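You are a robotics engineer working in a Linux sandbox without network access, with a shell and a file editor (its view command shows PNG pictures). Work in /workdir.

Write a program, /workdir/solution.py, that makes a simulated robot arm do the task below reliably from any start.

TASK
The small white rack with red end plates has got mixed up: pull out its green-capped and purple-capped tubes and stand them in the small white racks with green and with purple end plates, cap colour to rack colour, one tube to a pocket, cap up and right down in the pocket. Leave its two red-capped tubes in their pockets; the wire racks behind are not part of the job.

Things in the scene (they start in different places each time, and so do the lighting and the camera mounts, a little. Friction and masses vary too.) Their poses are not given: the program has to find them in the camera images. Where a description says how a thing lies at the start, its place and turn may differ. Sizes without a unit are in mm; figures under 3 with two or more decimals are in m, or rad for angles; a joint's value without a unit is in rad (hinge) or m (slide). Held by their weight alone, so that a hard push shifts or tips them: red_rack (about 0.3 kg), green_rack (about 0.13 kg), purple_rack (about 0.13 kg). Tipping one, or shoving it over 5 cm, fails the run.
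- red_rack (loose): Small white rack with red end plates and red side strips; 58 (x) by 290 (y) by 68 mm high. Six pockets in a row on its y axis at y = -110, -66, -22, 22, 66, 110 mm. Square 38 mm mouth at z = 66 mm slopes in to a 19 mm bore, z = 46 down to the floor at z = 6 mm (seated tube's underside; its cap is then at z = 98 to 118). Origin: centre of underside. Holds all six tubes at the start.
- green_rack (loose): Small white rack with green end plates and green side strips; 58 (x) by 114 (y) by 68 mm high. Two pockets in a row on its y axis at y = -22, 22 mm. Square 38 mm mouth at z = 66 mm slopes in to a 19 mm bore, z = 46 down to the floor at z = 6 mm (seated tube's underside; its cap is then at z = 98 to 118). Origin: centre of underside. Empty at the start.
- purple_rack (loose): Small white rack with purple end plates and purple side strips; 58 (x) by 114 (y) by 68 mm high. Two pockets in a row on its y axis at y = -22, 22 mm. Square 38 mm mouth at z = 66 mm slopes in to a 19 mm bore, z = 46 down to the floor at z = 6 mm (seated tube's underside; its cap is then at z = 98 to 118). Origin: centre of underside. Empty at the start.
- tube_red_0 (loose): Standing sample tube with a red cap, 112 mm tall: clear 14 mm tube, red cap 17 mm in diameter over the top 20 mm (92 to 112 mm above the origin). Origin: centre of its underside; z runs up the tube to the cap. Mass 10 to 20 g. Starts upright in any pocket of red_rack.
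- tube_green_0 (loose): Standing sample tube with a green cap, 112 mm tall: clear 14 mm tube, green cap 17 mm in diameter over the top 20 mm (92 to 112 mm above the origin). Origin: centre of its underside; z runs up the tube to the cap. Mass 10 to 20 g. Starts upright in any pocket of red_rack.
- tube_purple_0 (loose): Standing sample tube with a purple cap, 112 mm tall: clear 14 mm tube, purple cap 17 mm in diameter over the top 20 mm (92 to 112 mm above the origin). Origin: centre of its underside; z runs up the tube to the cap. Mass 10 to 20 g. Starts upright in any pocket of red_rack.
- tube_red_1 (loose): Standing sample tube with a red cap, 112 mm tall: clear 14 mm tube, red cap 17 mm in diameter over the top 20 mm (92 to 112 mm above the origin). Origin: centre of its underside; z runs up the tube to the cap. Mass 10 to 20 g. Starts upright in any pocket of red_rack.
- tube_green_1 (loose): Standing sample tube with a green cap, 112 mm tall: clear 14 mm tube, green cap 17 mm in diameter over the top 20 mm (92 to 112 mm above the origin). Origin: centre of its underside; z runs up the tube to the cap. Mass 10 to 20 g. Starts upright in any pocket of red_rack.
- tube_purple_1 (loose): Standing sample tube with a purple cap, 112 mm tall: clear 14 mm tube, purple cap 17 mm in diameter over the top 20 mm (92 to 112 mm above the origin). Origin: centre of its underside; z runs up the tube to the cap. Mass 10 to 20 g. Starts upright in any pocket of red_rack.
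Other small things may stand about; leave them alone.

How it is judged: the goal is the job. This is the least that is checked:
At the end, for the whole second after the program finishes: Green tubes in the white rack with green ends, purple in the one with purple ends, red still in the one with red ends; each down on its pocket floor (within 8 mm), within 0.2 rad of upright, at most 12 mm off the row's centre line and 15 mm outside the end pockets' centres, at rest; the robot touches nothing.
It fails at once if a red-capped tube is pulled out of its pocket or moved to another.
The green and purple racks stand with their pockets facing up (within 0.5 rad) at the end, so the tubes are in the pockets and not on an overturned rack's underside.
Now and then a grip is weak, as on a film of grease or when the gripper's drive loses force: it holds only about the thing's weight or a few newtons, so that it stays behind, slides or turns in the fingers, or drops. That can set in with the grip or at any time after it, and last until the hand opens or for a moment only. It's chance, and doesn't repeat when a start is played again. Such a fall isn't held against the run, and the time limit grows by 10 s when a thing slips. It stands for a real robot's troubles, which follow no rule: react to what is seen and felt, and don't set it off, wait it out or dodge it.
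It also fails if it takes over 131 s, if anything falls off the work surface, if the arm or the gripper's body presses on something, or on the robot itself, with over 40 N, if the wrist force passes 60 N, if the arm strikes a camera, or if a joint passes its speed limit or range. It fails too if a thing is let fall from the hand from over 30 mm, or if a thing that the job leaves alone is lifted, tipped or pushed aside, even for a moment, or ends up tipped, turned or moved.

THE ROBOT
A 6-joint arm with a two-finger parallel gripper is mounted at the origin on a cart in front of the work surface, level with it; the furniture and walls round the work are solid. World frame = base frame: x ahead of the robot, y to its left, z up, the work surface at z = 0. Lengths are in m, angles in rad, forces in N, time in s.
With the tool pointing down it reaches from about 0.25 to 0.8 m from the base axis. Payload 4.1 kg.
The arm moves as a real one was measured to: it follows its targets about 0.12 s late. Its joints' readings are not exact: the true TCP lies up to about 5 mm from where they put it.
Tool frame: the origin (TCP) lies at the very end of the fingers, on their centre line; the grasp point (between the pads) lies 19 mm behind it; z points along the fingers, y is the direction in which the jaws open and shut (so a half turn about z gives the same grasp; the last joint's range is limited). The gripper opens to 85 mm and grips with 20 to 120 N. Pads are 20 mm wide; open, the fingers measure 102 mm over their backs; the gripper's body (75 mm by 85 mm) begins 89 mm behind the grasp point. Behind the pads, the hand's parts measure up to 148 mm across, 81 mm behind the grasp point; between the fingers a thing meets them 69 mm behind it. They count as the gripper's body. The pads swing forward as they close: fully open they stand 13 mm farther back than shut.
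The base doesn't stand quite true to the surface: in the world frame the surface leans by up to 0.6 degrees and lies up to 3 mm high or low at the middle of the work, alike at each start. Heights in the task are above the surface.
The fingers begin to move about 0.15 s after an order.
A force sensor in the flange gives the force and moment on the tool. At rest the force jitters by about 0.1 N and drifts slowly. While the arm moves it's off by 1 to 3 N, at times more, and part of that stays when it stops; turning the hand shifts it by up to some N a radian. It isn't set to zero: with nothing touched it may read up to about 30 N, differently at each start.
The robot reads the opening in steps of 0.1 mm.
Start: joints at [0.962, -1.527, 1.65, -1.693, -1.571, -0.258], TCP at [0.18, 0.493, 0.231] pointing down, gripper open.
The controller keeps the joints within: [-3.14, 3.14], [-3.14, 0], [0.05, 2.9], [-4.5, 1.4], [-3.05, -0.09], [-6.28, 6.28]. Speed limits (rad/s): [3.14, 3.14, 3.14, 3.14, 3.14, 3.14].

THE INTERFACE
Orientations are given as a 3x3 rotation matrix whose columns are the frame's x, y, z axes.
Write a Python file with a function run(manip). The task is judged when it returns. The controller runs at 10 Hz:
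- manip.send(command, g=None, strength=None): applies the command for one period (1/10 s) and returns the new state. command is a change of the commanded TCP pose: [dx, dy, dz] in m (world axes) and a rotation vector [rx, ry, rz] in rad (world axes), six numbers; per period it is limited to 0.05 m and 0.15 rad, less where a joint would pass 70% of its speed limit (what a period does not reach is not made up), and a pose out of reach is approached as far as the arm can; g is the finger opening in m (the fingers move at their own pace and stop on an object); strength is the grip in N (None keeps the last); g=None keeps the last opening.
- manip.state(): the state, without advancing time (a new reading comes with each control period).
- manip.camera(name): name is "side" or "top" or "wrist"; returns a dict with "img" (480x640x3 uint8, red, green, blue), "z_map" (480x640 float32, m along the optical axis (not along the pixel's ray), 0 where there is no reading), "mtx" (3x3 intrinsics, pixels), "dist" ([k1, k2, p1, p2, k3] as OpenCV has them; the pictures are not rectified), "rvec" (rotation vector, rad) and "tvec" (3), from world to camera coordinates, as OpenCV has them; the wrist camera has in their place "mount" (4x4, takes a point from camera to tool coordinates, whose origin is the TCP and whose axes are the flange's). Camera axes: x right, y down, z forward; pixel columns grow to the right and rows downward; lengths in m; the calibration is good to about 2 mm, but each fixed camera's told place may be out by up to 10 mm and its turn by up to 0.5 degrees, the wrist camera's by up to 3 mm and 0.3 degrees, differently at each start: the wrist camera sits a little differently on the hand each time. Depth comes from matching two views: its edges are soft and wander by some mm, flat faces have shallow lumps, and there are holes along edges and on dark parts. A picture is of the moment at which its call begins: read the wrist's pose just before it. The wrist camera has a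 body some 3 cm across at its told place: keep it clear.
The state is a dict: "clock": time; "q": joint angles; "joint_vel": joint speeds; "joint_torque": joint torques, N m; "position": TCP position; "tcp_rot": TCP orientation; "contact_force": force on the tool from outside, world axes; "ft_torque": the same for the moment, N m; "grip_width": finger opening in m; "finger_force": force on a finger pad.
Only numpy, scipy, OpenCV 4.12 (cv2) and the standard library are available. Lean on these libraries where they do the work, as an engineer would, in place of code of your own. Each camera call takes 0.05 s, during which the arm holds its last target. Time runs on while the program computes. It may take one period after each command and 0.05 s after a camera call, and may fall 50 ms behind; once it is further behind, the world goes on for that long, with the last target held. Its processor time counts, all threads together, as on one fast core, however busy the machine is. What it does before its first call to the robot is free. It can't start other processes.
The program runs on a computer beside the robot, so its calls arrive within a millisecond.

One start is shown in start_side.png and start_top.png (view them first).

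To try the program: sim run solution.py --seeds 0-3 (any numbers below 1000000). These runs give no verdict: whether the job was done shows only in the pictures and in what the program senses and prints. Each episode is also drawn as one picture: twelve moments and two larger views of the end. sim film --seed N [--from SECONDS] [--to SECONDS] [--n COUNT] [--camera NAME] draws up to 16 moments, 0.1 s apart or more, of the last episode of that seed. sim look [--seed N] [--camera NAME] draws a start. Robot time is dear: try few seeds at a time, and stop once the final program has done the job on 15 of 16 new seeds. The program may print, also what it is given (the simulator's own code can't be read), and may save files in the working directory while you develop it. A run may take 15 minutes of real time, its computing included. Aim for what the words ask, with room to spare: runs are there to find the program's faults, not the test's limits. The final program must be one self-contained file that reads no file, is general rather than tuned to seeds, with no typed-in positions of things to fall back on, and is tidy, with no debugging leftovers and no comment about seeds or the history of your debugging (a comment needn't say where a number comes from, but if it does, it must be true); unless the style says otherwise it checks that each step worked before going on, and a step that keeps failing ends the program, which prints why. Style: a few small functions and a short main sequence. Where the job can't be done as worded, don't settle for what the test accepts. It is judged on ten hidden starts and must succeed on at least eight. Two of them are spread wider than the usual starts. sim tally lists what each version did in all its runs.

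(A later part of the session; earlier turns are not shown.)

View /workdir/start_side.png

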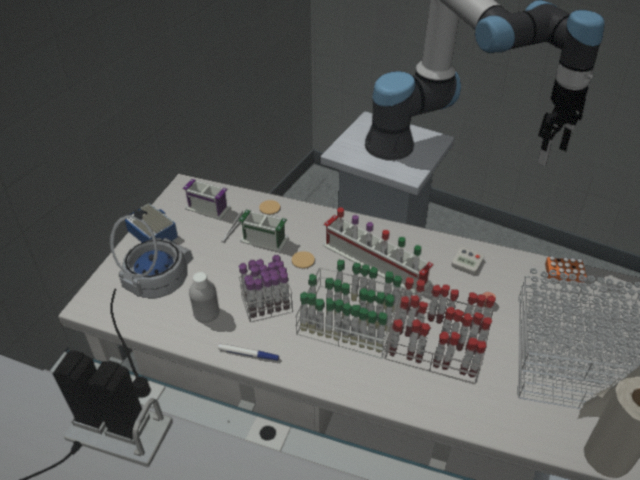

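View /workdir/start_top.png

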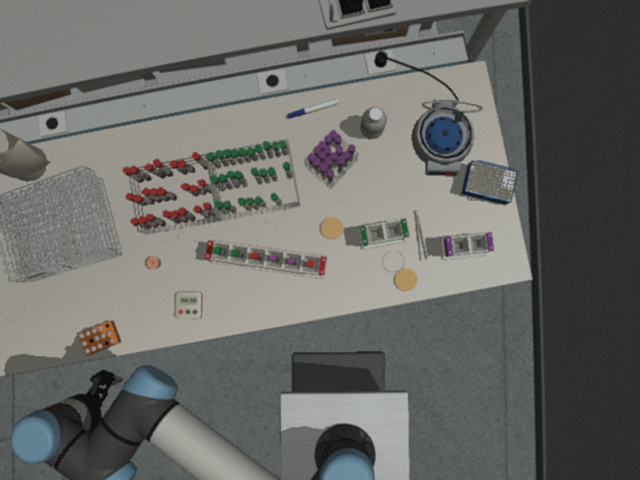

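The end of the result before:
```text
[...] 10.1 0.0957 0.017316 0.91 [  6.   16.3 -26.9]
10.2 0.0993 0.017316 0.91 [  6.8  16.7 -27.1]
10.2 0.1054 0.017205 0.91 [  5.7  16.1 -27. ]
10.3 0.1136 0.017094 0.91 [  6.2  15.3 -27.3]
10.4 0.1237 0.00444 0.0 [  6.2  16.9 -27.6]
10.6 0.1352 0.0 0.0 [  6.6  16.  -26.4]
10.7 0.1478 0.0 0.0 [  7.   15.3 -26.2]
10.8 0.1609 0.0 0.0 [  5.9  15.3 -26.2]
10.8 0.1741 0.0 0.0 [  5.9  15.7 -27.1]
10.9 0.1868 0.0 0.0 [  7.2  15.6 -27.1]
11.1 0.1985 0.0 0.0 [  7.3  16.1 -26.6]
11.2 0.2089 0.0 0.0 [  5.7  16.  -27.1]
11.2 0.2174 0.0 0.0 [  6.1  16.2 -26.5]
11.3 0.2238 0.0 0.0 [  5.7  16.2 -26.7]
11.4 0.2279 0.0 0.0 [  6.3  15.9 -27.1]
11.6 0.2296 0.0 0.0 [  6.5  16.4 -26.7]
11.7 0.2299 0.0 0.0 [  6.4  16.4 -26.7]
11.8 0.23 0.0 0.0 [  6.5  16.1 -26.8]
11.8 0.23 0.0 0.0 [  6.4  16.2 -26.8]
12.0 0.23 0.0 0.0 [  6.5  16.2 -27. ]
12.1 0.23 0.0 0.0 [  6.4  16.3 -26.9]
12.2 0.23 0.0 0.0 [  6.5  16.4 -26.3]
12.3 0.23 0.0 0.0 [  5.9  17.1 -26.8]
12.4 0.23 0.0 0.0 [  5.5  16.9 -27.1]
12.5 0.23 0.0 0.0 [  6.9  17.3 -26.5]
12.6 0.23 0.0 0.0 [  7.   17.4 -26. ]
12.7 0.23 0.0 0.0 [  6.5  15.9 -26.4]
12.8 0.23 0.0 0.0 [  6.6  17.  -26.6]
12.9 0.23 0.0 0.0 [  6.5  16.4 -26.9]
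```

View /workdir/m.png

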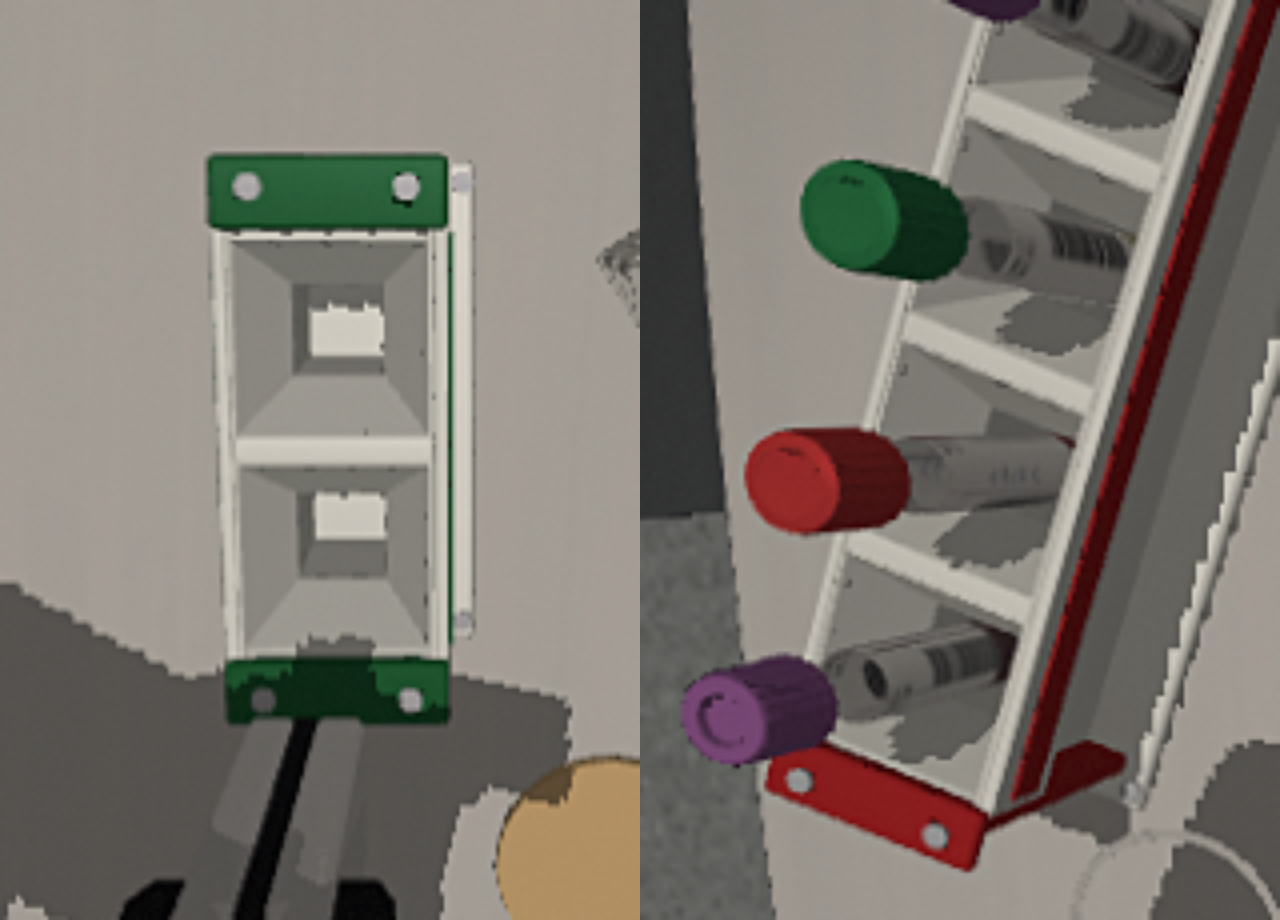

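```bash
cd /workdir; cat > solution.py <<'E'
"""Move the green- and purple-capped tubes from the red rack to the racks of their colour.

The top camera finds the racks; the wrist camera measures racks, tubes and how a tube sits
in the fingers. Each try starts from a new look, so a tube that slipped is fetched again.
"""
from collections import namedtuple
from itertools import combinations, product

import cv2
import numpy as np
from numpy.linalg import norm
from scipy.optimize import least_squares
from scipy.spatial import cKDTree
from scipy.spatial.transform import Rotation

HUES = {"red": (170, 188), "green": (52, 92), "purple": (128, 166)}   # OpenCV hue, wraps at 180
POCKETS = {"red": 6, "green": 2, "purple": 2}
PITCH, PLATE_BEYOND_POCKET, RACK_TOP, RACK_HALF_WIDTH, FLOOR = 0.044, 0.028, 0.068, 0.029, 0.006
TUBE_RADIUS, CAP_RADIUS, CAP_TO_TIP = 0.007, 0.0085, 0.102            # from the cap's centre
OPEN, GRIP = 0.038, 25.0
LOOK_HEIGHT, TRAVEL_HEIGHT, CARRY_TIP_HEIGHT = 0.23, 0.17, 0.135
CELL, MAP_SIZE = 0.005, 400                                           # height map round the base
TRIES = 7                                                             # for each colour
UP = np.array([0.0, 0.0, 1.0])
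DOWN = np.array([[0.0, 1, 0], [1, 0, 0], [0, 0, -1]])                 # hand down, camera to the left

Rack = namedtuple("Rack", "colour origin row")   # centre of the underside, direction of the row
Tube = namedtuple("Tube", "cap axis")            # centre of the cap, direction from tip to cap
View = namedtuple("View", "points hsv eye pixel_size hand")


class Failure(Exception):
    """The job can't go on."""


def unit(v):
    return v / norm(v, axis=-1, keepdims=True)


def at_height(p, z):
    return np.array([p[0], p[1], z])


def turn(yaw):
    return Rotation.from_euler("z", yaw).as_matrix()


def along_row(rack):
    """The downward hand whose jaws open across the rack's row."""
    return turn(np.arctan2(-rack.row[0], rack.row[1])) @ DOWN


def pockets(rack):
    """The centres of the pocket floors."""
    n = POCKETS[rack.colour]
    return rack.origin + FLOOR * UP + np.outer(np.arange(n) - (n - 1) / 2, PITCH * rack.row)


def plate_offset(colour):
    return PITCH * (POCKETS[colour] - 1) / 2 + PLATE_BEYOND_POCKET


def in_rack_frame(rack, points):
    return (points - rack.origin) @ np.column_stack([np.cross(rack.row, UP), rack.row, UP])


def over_rack(rack, points, margin, top):
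    x, y, z = np.moveaxis(in_rack_frame(rack, points), -1, 0)
    half_length = plate_offset(rack.colour) + 0.007
    return (abs(x) < RACK_HALF_WIDTH + margin) & (abs(y) < half_length + margin) & (z < top)


def seated(cap, pocket):
    offset = cap - pocket
    return norm(offset[:2]) < 0.018 and abs(offset[2] - CAP_TO_TIP) < 0.007


# ---------------------------------------------------------------- seeing

def coloured(view, colour):
    hue, saturation, value = cv2.split(view.hsv)
    low, high = HUES[colour]
    return ((hue.astype(int) - low) % 180 <= high - low) & (saturation > 60) & (value > 22)


def blobs(mask, least_pixels):
    count, labels, stats, _ = cv2.connectedComponentsWithStats(mask.astype(np.uint8))
    return [np.nonzero(labels == i) for i in range(1, count) if stats[i, 4] >= least_pixels]


def rack_between(colour, a, b):
    row = unit(at_height(a - b, 0))
    return Rack(colour, (a + b) / 2 - RACK_TOP * UP, row if row[1] > 0 else -row)


def find_rack(view, colour):
    """The rack, from the two blobs that are most like its end plates."""
    z = view.points[..., 2]
    mask = coloured(view, colour) & (abs(z - RACK_TOP) < 0.025)
    plates = [view.points[b] for b in blobs(mask, 20)]
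    tops = [p[p[:, 2] > np.percentile(p[:, 2], 80) - 0.012] for p in plates]
    best, best_error = None, 0.03
    for a, b in combinations(tops, 2):
        rack = rack_between(colour, a.mean(0), b.mean(0))
        local = in_rack_frame(rack, np.vstack([a, b]))
        inside = view.points[over_rack(rack, view.points, -0.012, np.inf)]
        error = (2 * abs(abs(local[:, 1]) - plate_offset(colour)).mean()
                 + abs(local[:, 0].std() - 0.013) + abs(np.median(inside[:, 2]) - 0.055) / 2)
        if error < best_error:
            best, best_error = rack, error
    if best is None:
        raise Failure(f"the top camera doesn't show the {colour} rack")
    return best


def refine_rack(view, rack):
    """The rack's exact place from a close view of its end plates, or None if one is hidden."""
    points = view.points[coloured(view, rack.colour) & ~view.hand]
    for reach in (0.03, 0.012):
        x, y, z = in_rack_frame(rack, points).T
        ends = []
        for side in (1, -1):
            plate = points[(abs(x) < 0.023 + reach) & (abs(z - RACK_TOP) < reach / 2 + 0.003)
                           & (abs(side * y - plate_offset(rack.colour)) < reach)]
            if len(plate) < 100:
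                return None
            ends.append(plate[plate[:, 2] > np.percentile(plate[:, 2], 80) - 0.004].mean(0))
        rack = rack_between(rack.colour, *ends)
    return rack if abs(norm(ends[0] - ends[1]) / 2 - plate_offset(rack.colour)) < 0.004 else None


def find_caps(view, colour, racks):
    """The centres of all cap-sized blobs of the colour that aren't part of a rack."""
    mask = coloured(view, colour)
    if colour in racks:
        mask &= ~over_rack(racks[colour], view.points, 0.003, RACK_TOP + 0.004)
    caps = []
    for blob in blobs(mask, 100):
        rays = view.points[blob] - view.eye
        rays = rays[np.isfinite(rays[:, 0])]
        if len(rays) > 80 and 1e-4 < len(blob[0]) * np.nanmedian(view.pixel_size[blob]) ** 2 < 6e-4:
            caps.append(view.eye + unit(unit(rays).mean(0)) * (np.median(norm(rays, axis=1)) + CAP_RADIUS))
    return caps


def fit_tube(view, cap):
    """The tube that a cap belongs to, or None: a search for a ridge, then a cylinder fit."""
    points = view.points[norm(view.points - cap, axis=2) < 0.12]
    axes = unit(np.random.default_rng(0).normal(size=(8000, 1, 3)))
    across = unit(np.cross(axes, view.eye - cap))
    ridge = cap - np.linspace(0.03, 0.095, 8)[:, None] * axes + TUBE_RADIUS * np.cross(across, axes)
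    tree = cKDTree(points)
    on, left, right = (np.minimum(tree.query(ridge + side * across, distance_upper_bound=0.006)[0], 0.006)
                       for side in (0, 0.012, -0.012))
    contrast = ((left + right) / 2 - on).mean(1)
    if contrast.max() < 0.002:
        return None
    axis = axes[contrast.argmax(), 0]

    def from_axis(ends, p):
        return norm(np.cross(p - ends[:3], unit(ends[:3] - ends[3:])), axis=1)

    ends = np.r_[cap, cap - CAP_TO_TIP * axis]
    for _ in range(2):
        down_tube = (cap - points) @ unit(ends[:3] - ends[3:])
        wall = points[(from_axis(ends, points) < 0.011) & (down_tube > 0.025) & (down_tube < 0.095)]
        ends = least_squares(lambda e: np.r_[from_axis(e, wall) - TUBE_RADIUS, 3 * (e[:3] - cap)],
                             ends, loss="soft_l1", f_scale=0.001, max_nfev=20).x
    return Tube(ends[:3], unit(ends[:3] - ends[3:]))


# ---------------------------------------------------------------- the robot

class Robot:
    def __init__(self, manip):
        self.manip, self.state, self.rays = manip, manip.state(), {}

    @property
    def pose(self):
        return self.state["position"], self.state["tcp_rot"]

    def holding(self):
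        return 0.010 < self.state["grip_width"] < 0.022

    def firm(self):
        return self.holding() and self.state["finger_force"] > GRIP / 3

    def wait(self, periods, **grip):
        for _ in range(periods):
            self.state = self.manip.send(np.zeros(6), **grip)

    def move(self, goal, rotation=None, speed=0.45, stop=None):
        """Go in a straight line and come to rest. False if stop() cut the move short."""
        rotation = self.pose[1] if rotation is None else rotation
        for _ in range(3):
            # Euler angles about DOWN keep the last joint from winding up.
            start, end = (np.r_[p, Rotation.from_matrix(r @ DOWN.T).as_euler("ZXY")]
                          for p, r in (self.pose, (goal, rotation)))
            distance, angle = norm((end - start)[:3]), norm((end - start)[3:])
            if distance < 0.0005 and angle < 0.003:
                return True
            periods = int(15.7 * max(distance / speed, angle / 1.3, np.sqrt(distance) / 1.5)) + 2
            path = start + np.outer((1 - np.cos(np.linspace(0, np.pi, periods + 1))) / 2, end - start)
            turns = Rotation.from_euler("ZXY", path[:, 3:])
            for step in np.hstack([np.diff(path[:, :3], axis=0), (turns[1:] * turns[:-1].inv()).as_rotvec()]):
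                self.state = self.manip.send(step)
                if stop and stop():
                    self.wait(3)
                    return False
            self.wait(3)
        raise Failure(f"the arm doesn't reach {np.round(goal, 3)}")

    def travel(self, goal, rotation, height, **options):
        """Rise to the height if the hand is below it, then go to the goal."""
        if self.pose[0][2] < height - 0.01:
            self.move(at_height(self.pose[0], height))
        return self.move(goal, rotation, **options)

    def lower(self, goal, speed):
        """Go down to the goal. False if the hand met something, from which it then backs off."""
        rest = self.state["contact_force"]
        if self.move(goal, speed=speed, stop=lambda: norm(self.state["contact_force"] - rest) > 7):
            return True
        self.move(self.pose[0] + 0.003 * UP)
        return False

    def view(self, name):
        """A picture with its pixels' places in the world (NaN where there is no depth)."""
        self.state = self.manip.state()
        shot = self.manip.camera(name)
        depth = np.where(shot["z_map"] > 0, shot["z_map"], np.nan)
        if name not in self.rays:
            pixels = np.indices(depth.shape, float)[::-1].reshape(2, -1).T
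            flat = cv2.undistortPoints(pixels[:, None].copy(), shot["mtx"], shot["dist"])
            self.rays[name] = np.dstack([flat.reshape(*depth.shape, 2), np.ones(depth.shape)])
        if name == "wrist":
            position, rotation = self.pose
            eye, axes = position + rotation @ shot["mount"][:3, 3], rotation @ shot["mount"][:3, :3]
            hand = cv2.dilate((depth < 0.22).astype(np.uint8), np.ones((11, 11))) > 0
        else:
            axes = cv2.Rodrigues(shot["rvec"])[0].T
            eye, hand = -axes @ shot["tvec"], np.zeros(depth.shape, bool)
        points = eye + (self.rays[name] * depth[..., None]) @ axes.T
        return View(points, cv2.cvtColor(shot["img"], cv2.COLOR_RGB2HSV), eye, depth / shot["mtx"][0, 0], hand)


def hand_points():
    """Points that fill the open hand, its camera and the wrist, in the tool frame."""
    boxes = [((-0.010, s * OPEN / 2, -0.05), (0.010, s * (OPEN / 2 + 0.010), 0)) for s in (1, -1)]
    boxes += [((-0.022, -0.050, -0.075), (0.022, 0.050, -0.045)),
              ((-0.024, -0.074, -0.120), (0.024, 0.074, -0.075)),
              ((-0.045, -0.050, -0.220), (0.045, 0.050, -0.100)),
              ((0.050, -0.005, -0.215), (0.100, 0.045, -0.165)),
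              ((-0.060, -0.060, -0.370), (0.060, 0.060, -0.220))]
    return np.vstack([list(product(*(np.linspace(a, b, int(abs(b - a) / 0.008) + 2) for a, b in zip(*box))))
                      for box in boxes])


# ---------------------------------------------------------------- the bench

class Bench:
    """What is known of the bench: the racks, the wire racks' caps and a height map."""

    def __init__(self, robot):
        self.robot, self.hand = robot, hand_points()
        self.heights = np.zeros((MAP_SIZE, MAP_SIZE))
        view = robot.view("top")
        self.racks = {colour: find_rack(view, colour) for colour in POCKETS}
        others = (view.points[..., 2] > 0.085) & ~over_rack(self.racks["red"], view.points, 0.01, np.inf)
        self.other_caps = {colour: view.points[others & coloured(view, colour)] for colour in POCKETS}
        self.map(view.points[view.points[..., 2] < 0.3])

    @staticmethod
    def cells(points):
        return tuple(np.clip(points[:, :2] / CELL + MAP_SIZE / 2, 0, MAP_SIZE - 1).astype(int).T)

    def map(self, points):
        cells = self.cells(points)
        self.heights[cells] = -np.inf
        np.maximum.at(self.heights, cells, points[:, 2])

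    def fits(self, position, rotation):
        """Whether the hand can come straight down to this pose."""
        wrist = position - 0.31 * rotation[:, 2]
        points = position + self.hand @ rotation.T
        return (0.27 < norm(wrist[:2]) and norm(wrist - 0.16 * UP) < 0.83
                and (points[:, 2] - self.heights[self.cells(points)]).min() > -0.004)

    def look(self, spot, rotation=DOWN, height=LOOK_HEIGHT):
        """A view with the wrist camera over the spot."""
        self.robot.travel(at_height(spot - rotation @ (0.06, 0.02, 0), height), rotation, TRAVEL_HEIGHT)
        view = self.robot.view("wrist")
        self.map(view.points[~view.hand & np.isfinite(view.points[..., 2])])
        return view

    def look_at_rack(self, colour):
        rack = self.racks[colour]
        for shift in (0, 0.03, -0.03):
            view = self.look(rack.origin + shift * rack.row, along_row(rack))
            measured = refine_rack(view, rack)
            if measured:
                self.racks[colour] = measured
                return view
        raise Failure(f"the wrist camera doesn't show the {colour} rack's end plates")

    def empty_pockets(self, view, colour):
        caps = find_caps(view, colour, self.racks)
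        return [p for p in pockets(self.racks[colour]) if not any(seated(cap, p) for cap in caps)]

    def unsorted_caps(self, view, colour):
        """Caps of the colour that are neither seated in their rack nor the wire racks'."""
        return [cap for cap in find_caps(view, colour, self.racks)
                if not any(seated(cap, p) for p in pockets(self.racks[colour]))
                and (any(over_rack(rack, cap, 0, np.inf) for rack in self.racks.values())
                     or (cap[2] > -0.01 and (norm(self.other_caps[colour] - cap, axis=1) > 0.035).all()))]


# ---------------------------------------------------------------- the steps

def grasps(bench, view, cap):
    """Hand poses that would take the tube by its cap, best first."""
    for rack in bench.racks.values():
        if any(seated(cap, p) for p in pockets(rack)):
            return [(cap - 0.021 * UP, along_row(rack))]
    tube = fit_tube(view, cap)
    if tube is None:
        return []
    # The hand takes a fallen tube aslant, so that it needn't lie flat to stand it up.
    lean, poses = np.arccos(tube.axis[2]), []
    jaws = unit(np.cross(UP, tube.axis))
    for share, side in product((0.5, 0.6, 0.4, 0.7, 0.8), (1, -1)):
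        fingers = Rotation.from_rotvec(-share * lean * jaws).apply(-tube.axis)
        position = tube.cap - 0.007 * tube.axis + 0.002 * UP
        poses.append((position, np.column_stack([np.cross(side * jaws, fingers), side * jaws, fingers])))
    return [pose for pose in poses if bench.fits(*pose)]


def find_grasp(bench, colour, lost_at):
    """Look for a tube to sort, first where one was lost, and choose how to take it."""
    red, own = bench.racks["red"], bench.racks[colour]
    spots = lost_at[-1:] + [red.origin] + lost_at[:-1] + list(np.linspace(red.origin, own.origin, 3)[1:])
    reason = f"no {colour} tube is to be seen outside its rack"
    for spot in spots:
        view = bench.look_at_rack("red") if spot is red.origin else bench.look(spot, height=0.28)
        for cap in sorted(bench.unsorted_caps(view, colour), key=lambda c: c[2] + norm(c - own.origin) / 10):
            close = bench.look(cap, along_row(red), TRAVEL_HEIGHT)
            again = [c for c in bench.unsorted_caps(close, colour) if norm(c - cap) < 0.015]
            poses = grasps(bench, close, again[0]) if again else []
            if poses:
                return poses[0]
            reason = f"the hand can't get at the {colour} tube at {np.round(cap, 3)}"
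    raise Failure(reason)


def tube_in_hand(robot, colour):
    """The held tube in the tool frame, or None."""
    view, (position, rotation) = robot.view("wrist"), robot.pose
    caps = [cap for cap in find_caps(view, colour, {}) if norm(cap - position) < 0.04]
    tube = fit_tube(view, caps[0]) if caps and robot.holding() else None
    return tube and Tube((tube.cap - position) @ rotation, tube.axis @ rotation)


def pick(robot, position, rotation):
    """Grip the cap and lift the tube clear. False if the grip doesn't hold."""
    robot.travel(at_height(position, max(TRAVEL_HEIGHT, position[2] + 0.05)), rotation, TRAVEL_HEIGHT)
    robot.lower(position + 0.008 * UP, 0.12) and robot.lower(position, 0.02)
    robot.wait(6, g=0.0, strength=GRIP)
    if not robot.firm():
        return False
    robot.move(at_height(position, CARRY_TIP_HEIGHT + 0.085), speed=0.2, stop=lambda: not robot.holding())
    return robot.holding()


def standing_pose(bench, tube, rack, pocket):
    """The hand pose that stands the held tube just above the pocket's floor."""
    upright = Rotation.align_vectors([UP], [along_row(rack) @ tube.axis])[0].as_matrix() @ along_row(rack)
    for yaw in np.radians([0, 45, -45, 90, -90, 135, -135, 180]):
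        rotation = turn(yaw) @ upright
        position = pocket + (CAP_TO_TIP + 0.002) * UP - rotation @ tube.cap
        if bench.fits(position, rotation):
            return position, rotation
    raise Failure(f"there is no room for the hand at the {rack.colour} rack")


def place(robot, bench, colour, pocket):
    """Carry the tube over the pocket and lower it in. False if it is lost or doesn't go in."""
    for height in (CARRY_TIP_HEIGHT, RACK_TOP + 0.015, RACK_TOP + 0.015):
        tube = tube_in_hand(robot, colour)
        if tube is None:
            return False
        position, rotation = standing_pose(bench, tube, bench.racks[colour], pocket)
        above = position + (height - FLOOR) * UP
        if norm(above - robot.pose[0]) < 0.002:
            break
        if not robot.move(above, rotation, speed=0.35, stop=lambda: not robot.holding()):
            return False
    return robot.lower(position, 0.07)


def sort_colour(robot, bench, colour):
    lost_at = []
    for _ in range(TRIES):
        empty = bench.empty_pockets(bench.look_at_rack(colour), colour)
        if not empty:
            return
        if not (pick(robot, *find_grasp(bench, colour, lost_at)) and place(robot, bench, colour, empty[-1])):
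            print(f"{robot.state['clock']:.1f} s: a {colour} tube slipped or didn't go in")
            lost_at.append(robot.pose[0])
        robot.wait(5, g=OPEN)
    raise Failure(f"the {colour} rack isn't full after {TRIES} tries")


def run(manip):
    robot = Robot(manip)
    try:
        bench = Bench(robot)
        robot.wait(1, g=OPEN)
        for colour in ("green", "purple"):
            sort_colour(robot, bench, colour)
        print("done: the green and purple tubes were seen seated in their racks")
    except Failure as reason:
        print("stopped:", reason)
E
cat > tail.py <<'E'

# ---- dev logging
import pickle,time,os
np.set_printoptions(precision=4,suppress=True,linewidth=200)
_run=run; LOG=[]; SH=[]
def _wrap(name,fmt):
    f=globals()[name]
    def g(*a,**k):
        r=f(*a,**k); print('%.1f'%_M.m.state()['clock'],name,fmt(r,*a)); return r
    globals()[name]=g
_wrap('tube_in_hand',lambda r,*a: r and ('cap',r.cap*1e3,'axis',r.axis,'tip',(r.cap-r.axis*CAP_TO_TIP)*1e3))
_wrap('refine_rack',lambda r,v,k: r and (r.colour,r.origin,'moved',np.round((r.origin-k.origin)*1e3,1),round(float(np.cross(k.row,r.row)[2]),3)))
_wrap('pick',lambda r,*a:(r,a[1],a[2][:,2]))
_wrap('place',lambda r,*a:r)
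_ep=Bench.empty_pockets
def ep(self,view,colour):
    r=_ep(self,view,colour); k=self.racks[colour]
    print('  caps in rack',[np.round(in_rack_frame(k,c)*1e3,1) for c in find_caps(view,colour,self.racks) if over_rack(k,c,.02,1)],'empty',len(r)); return r
Bench.empty_pockets=ep
class W:
    def __init__(s,m): s.m=m; s.g=None
    def state(s): return s.m.state()
    def send(s,c,**k):
        r=s.m.send(c,**k); s.g=k.get('g',s.g); LOG.append((s.g,r)); return r
    def camera(s,n):
        st=s.m.state(); c=s.m.camera(n); SH.append((n,st,c)); return c
def run(m):
    global _M
    _M=W(m)
    try: _run(_M)
    finally:
        prev=False
        for i,(g,r) in enumerate(LOG):
            weak=g==0 and LOG[i-4][0]==0 and r['finger_force']<15
            if weak and not prev: print('WEAK at %.1f'%r['clock'],r['position'],[(round(x['finger_force'],1),round(x['grip_width']*1e3,1)) for _,x in LOG[i:i+10]])
            prev=weak
        tag='%05d'%(abs(SH[0][2]['tvec'][0])*1e6%1e5); print('tag',tag)
        os.makedirs('d',exist_ok=True); pickle.dump((LOG,SH),open('d/%s.pkl'%tag,'wb'))
E
cat solution.py tail.py > dbg.py; sim run dbg.py --seeds 0-1
```

```text
seed 0: ran (13.32 s, 0.42 s of it while the program computed)
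  peaks (forces smoothed over 0.04 s; joint_speed as a share of its limit): {'wrist_N': 2.19, 'joint_speed': 0.39}
  printed:
    3.4 refine_rack ('green', array([ 0.608 , -0.0199,  0.0034]), 'moved', array([-10.4,  -1.7,   0.1]), 0.025)
      caps in rack [] empty 2
    4.6 refine_rack ('red', array([0.448 , 0.0523, 0.003 ]), 'moved', array([-20.4,  -2. ,  -0.9]), -0.039)
    10.6 pick (True, array([0.4525, 0.0316, 0.0906]), array([ 0.,  0., -1.]))
    10.8 tube_in_hand ('cap', array([  0.228 ,  -0.5372, -20.5245]), 'axis', array([ 0.0144,  0.0029, -0.9999]), 'tip', array([-1.2404, -0.8351, 81.4645]))
    12.0 tube_in_hand ('cap', array([  2.1297,  -1.0909, -20.366 ]), 'axis', array([-0.0098, -0.0078,  0.9999]), 'tip', array([   3.1303,   -0.297 , -122.358 ]))
    stopped: there is no room for the hand at the green rack
    tag 54968
seed 1: ran (7.73 s, 0.18 s of it while the program computed)
  peaks (forces smoothed over 0.04 s; joint_speed as a share of its limit): {'wrist_N': 1.39, 'joint_speed': 0.36}
  printed:
    3.3 refine_rack ('green', array([ 0.5906, -0.044 ,  0.0012]), 'moved', array([ -2.4, -13. ,   5.6]), 0.017)
      caps in rack [] empty 2
    5.0 refine_rack None
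    5.7 refine_rack None
    6.4 refine_rack None
    stopped: the wrist camera doesn't show the red rack's end plates
    tag 52078
seed 0 drawn, picture: /workdir/pics/film_4_0.png
seed 1 drawn, picture: /workdir/pics/film_4_1.png
2 run
```

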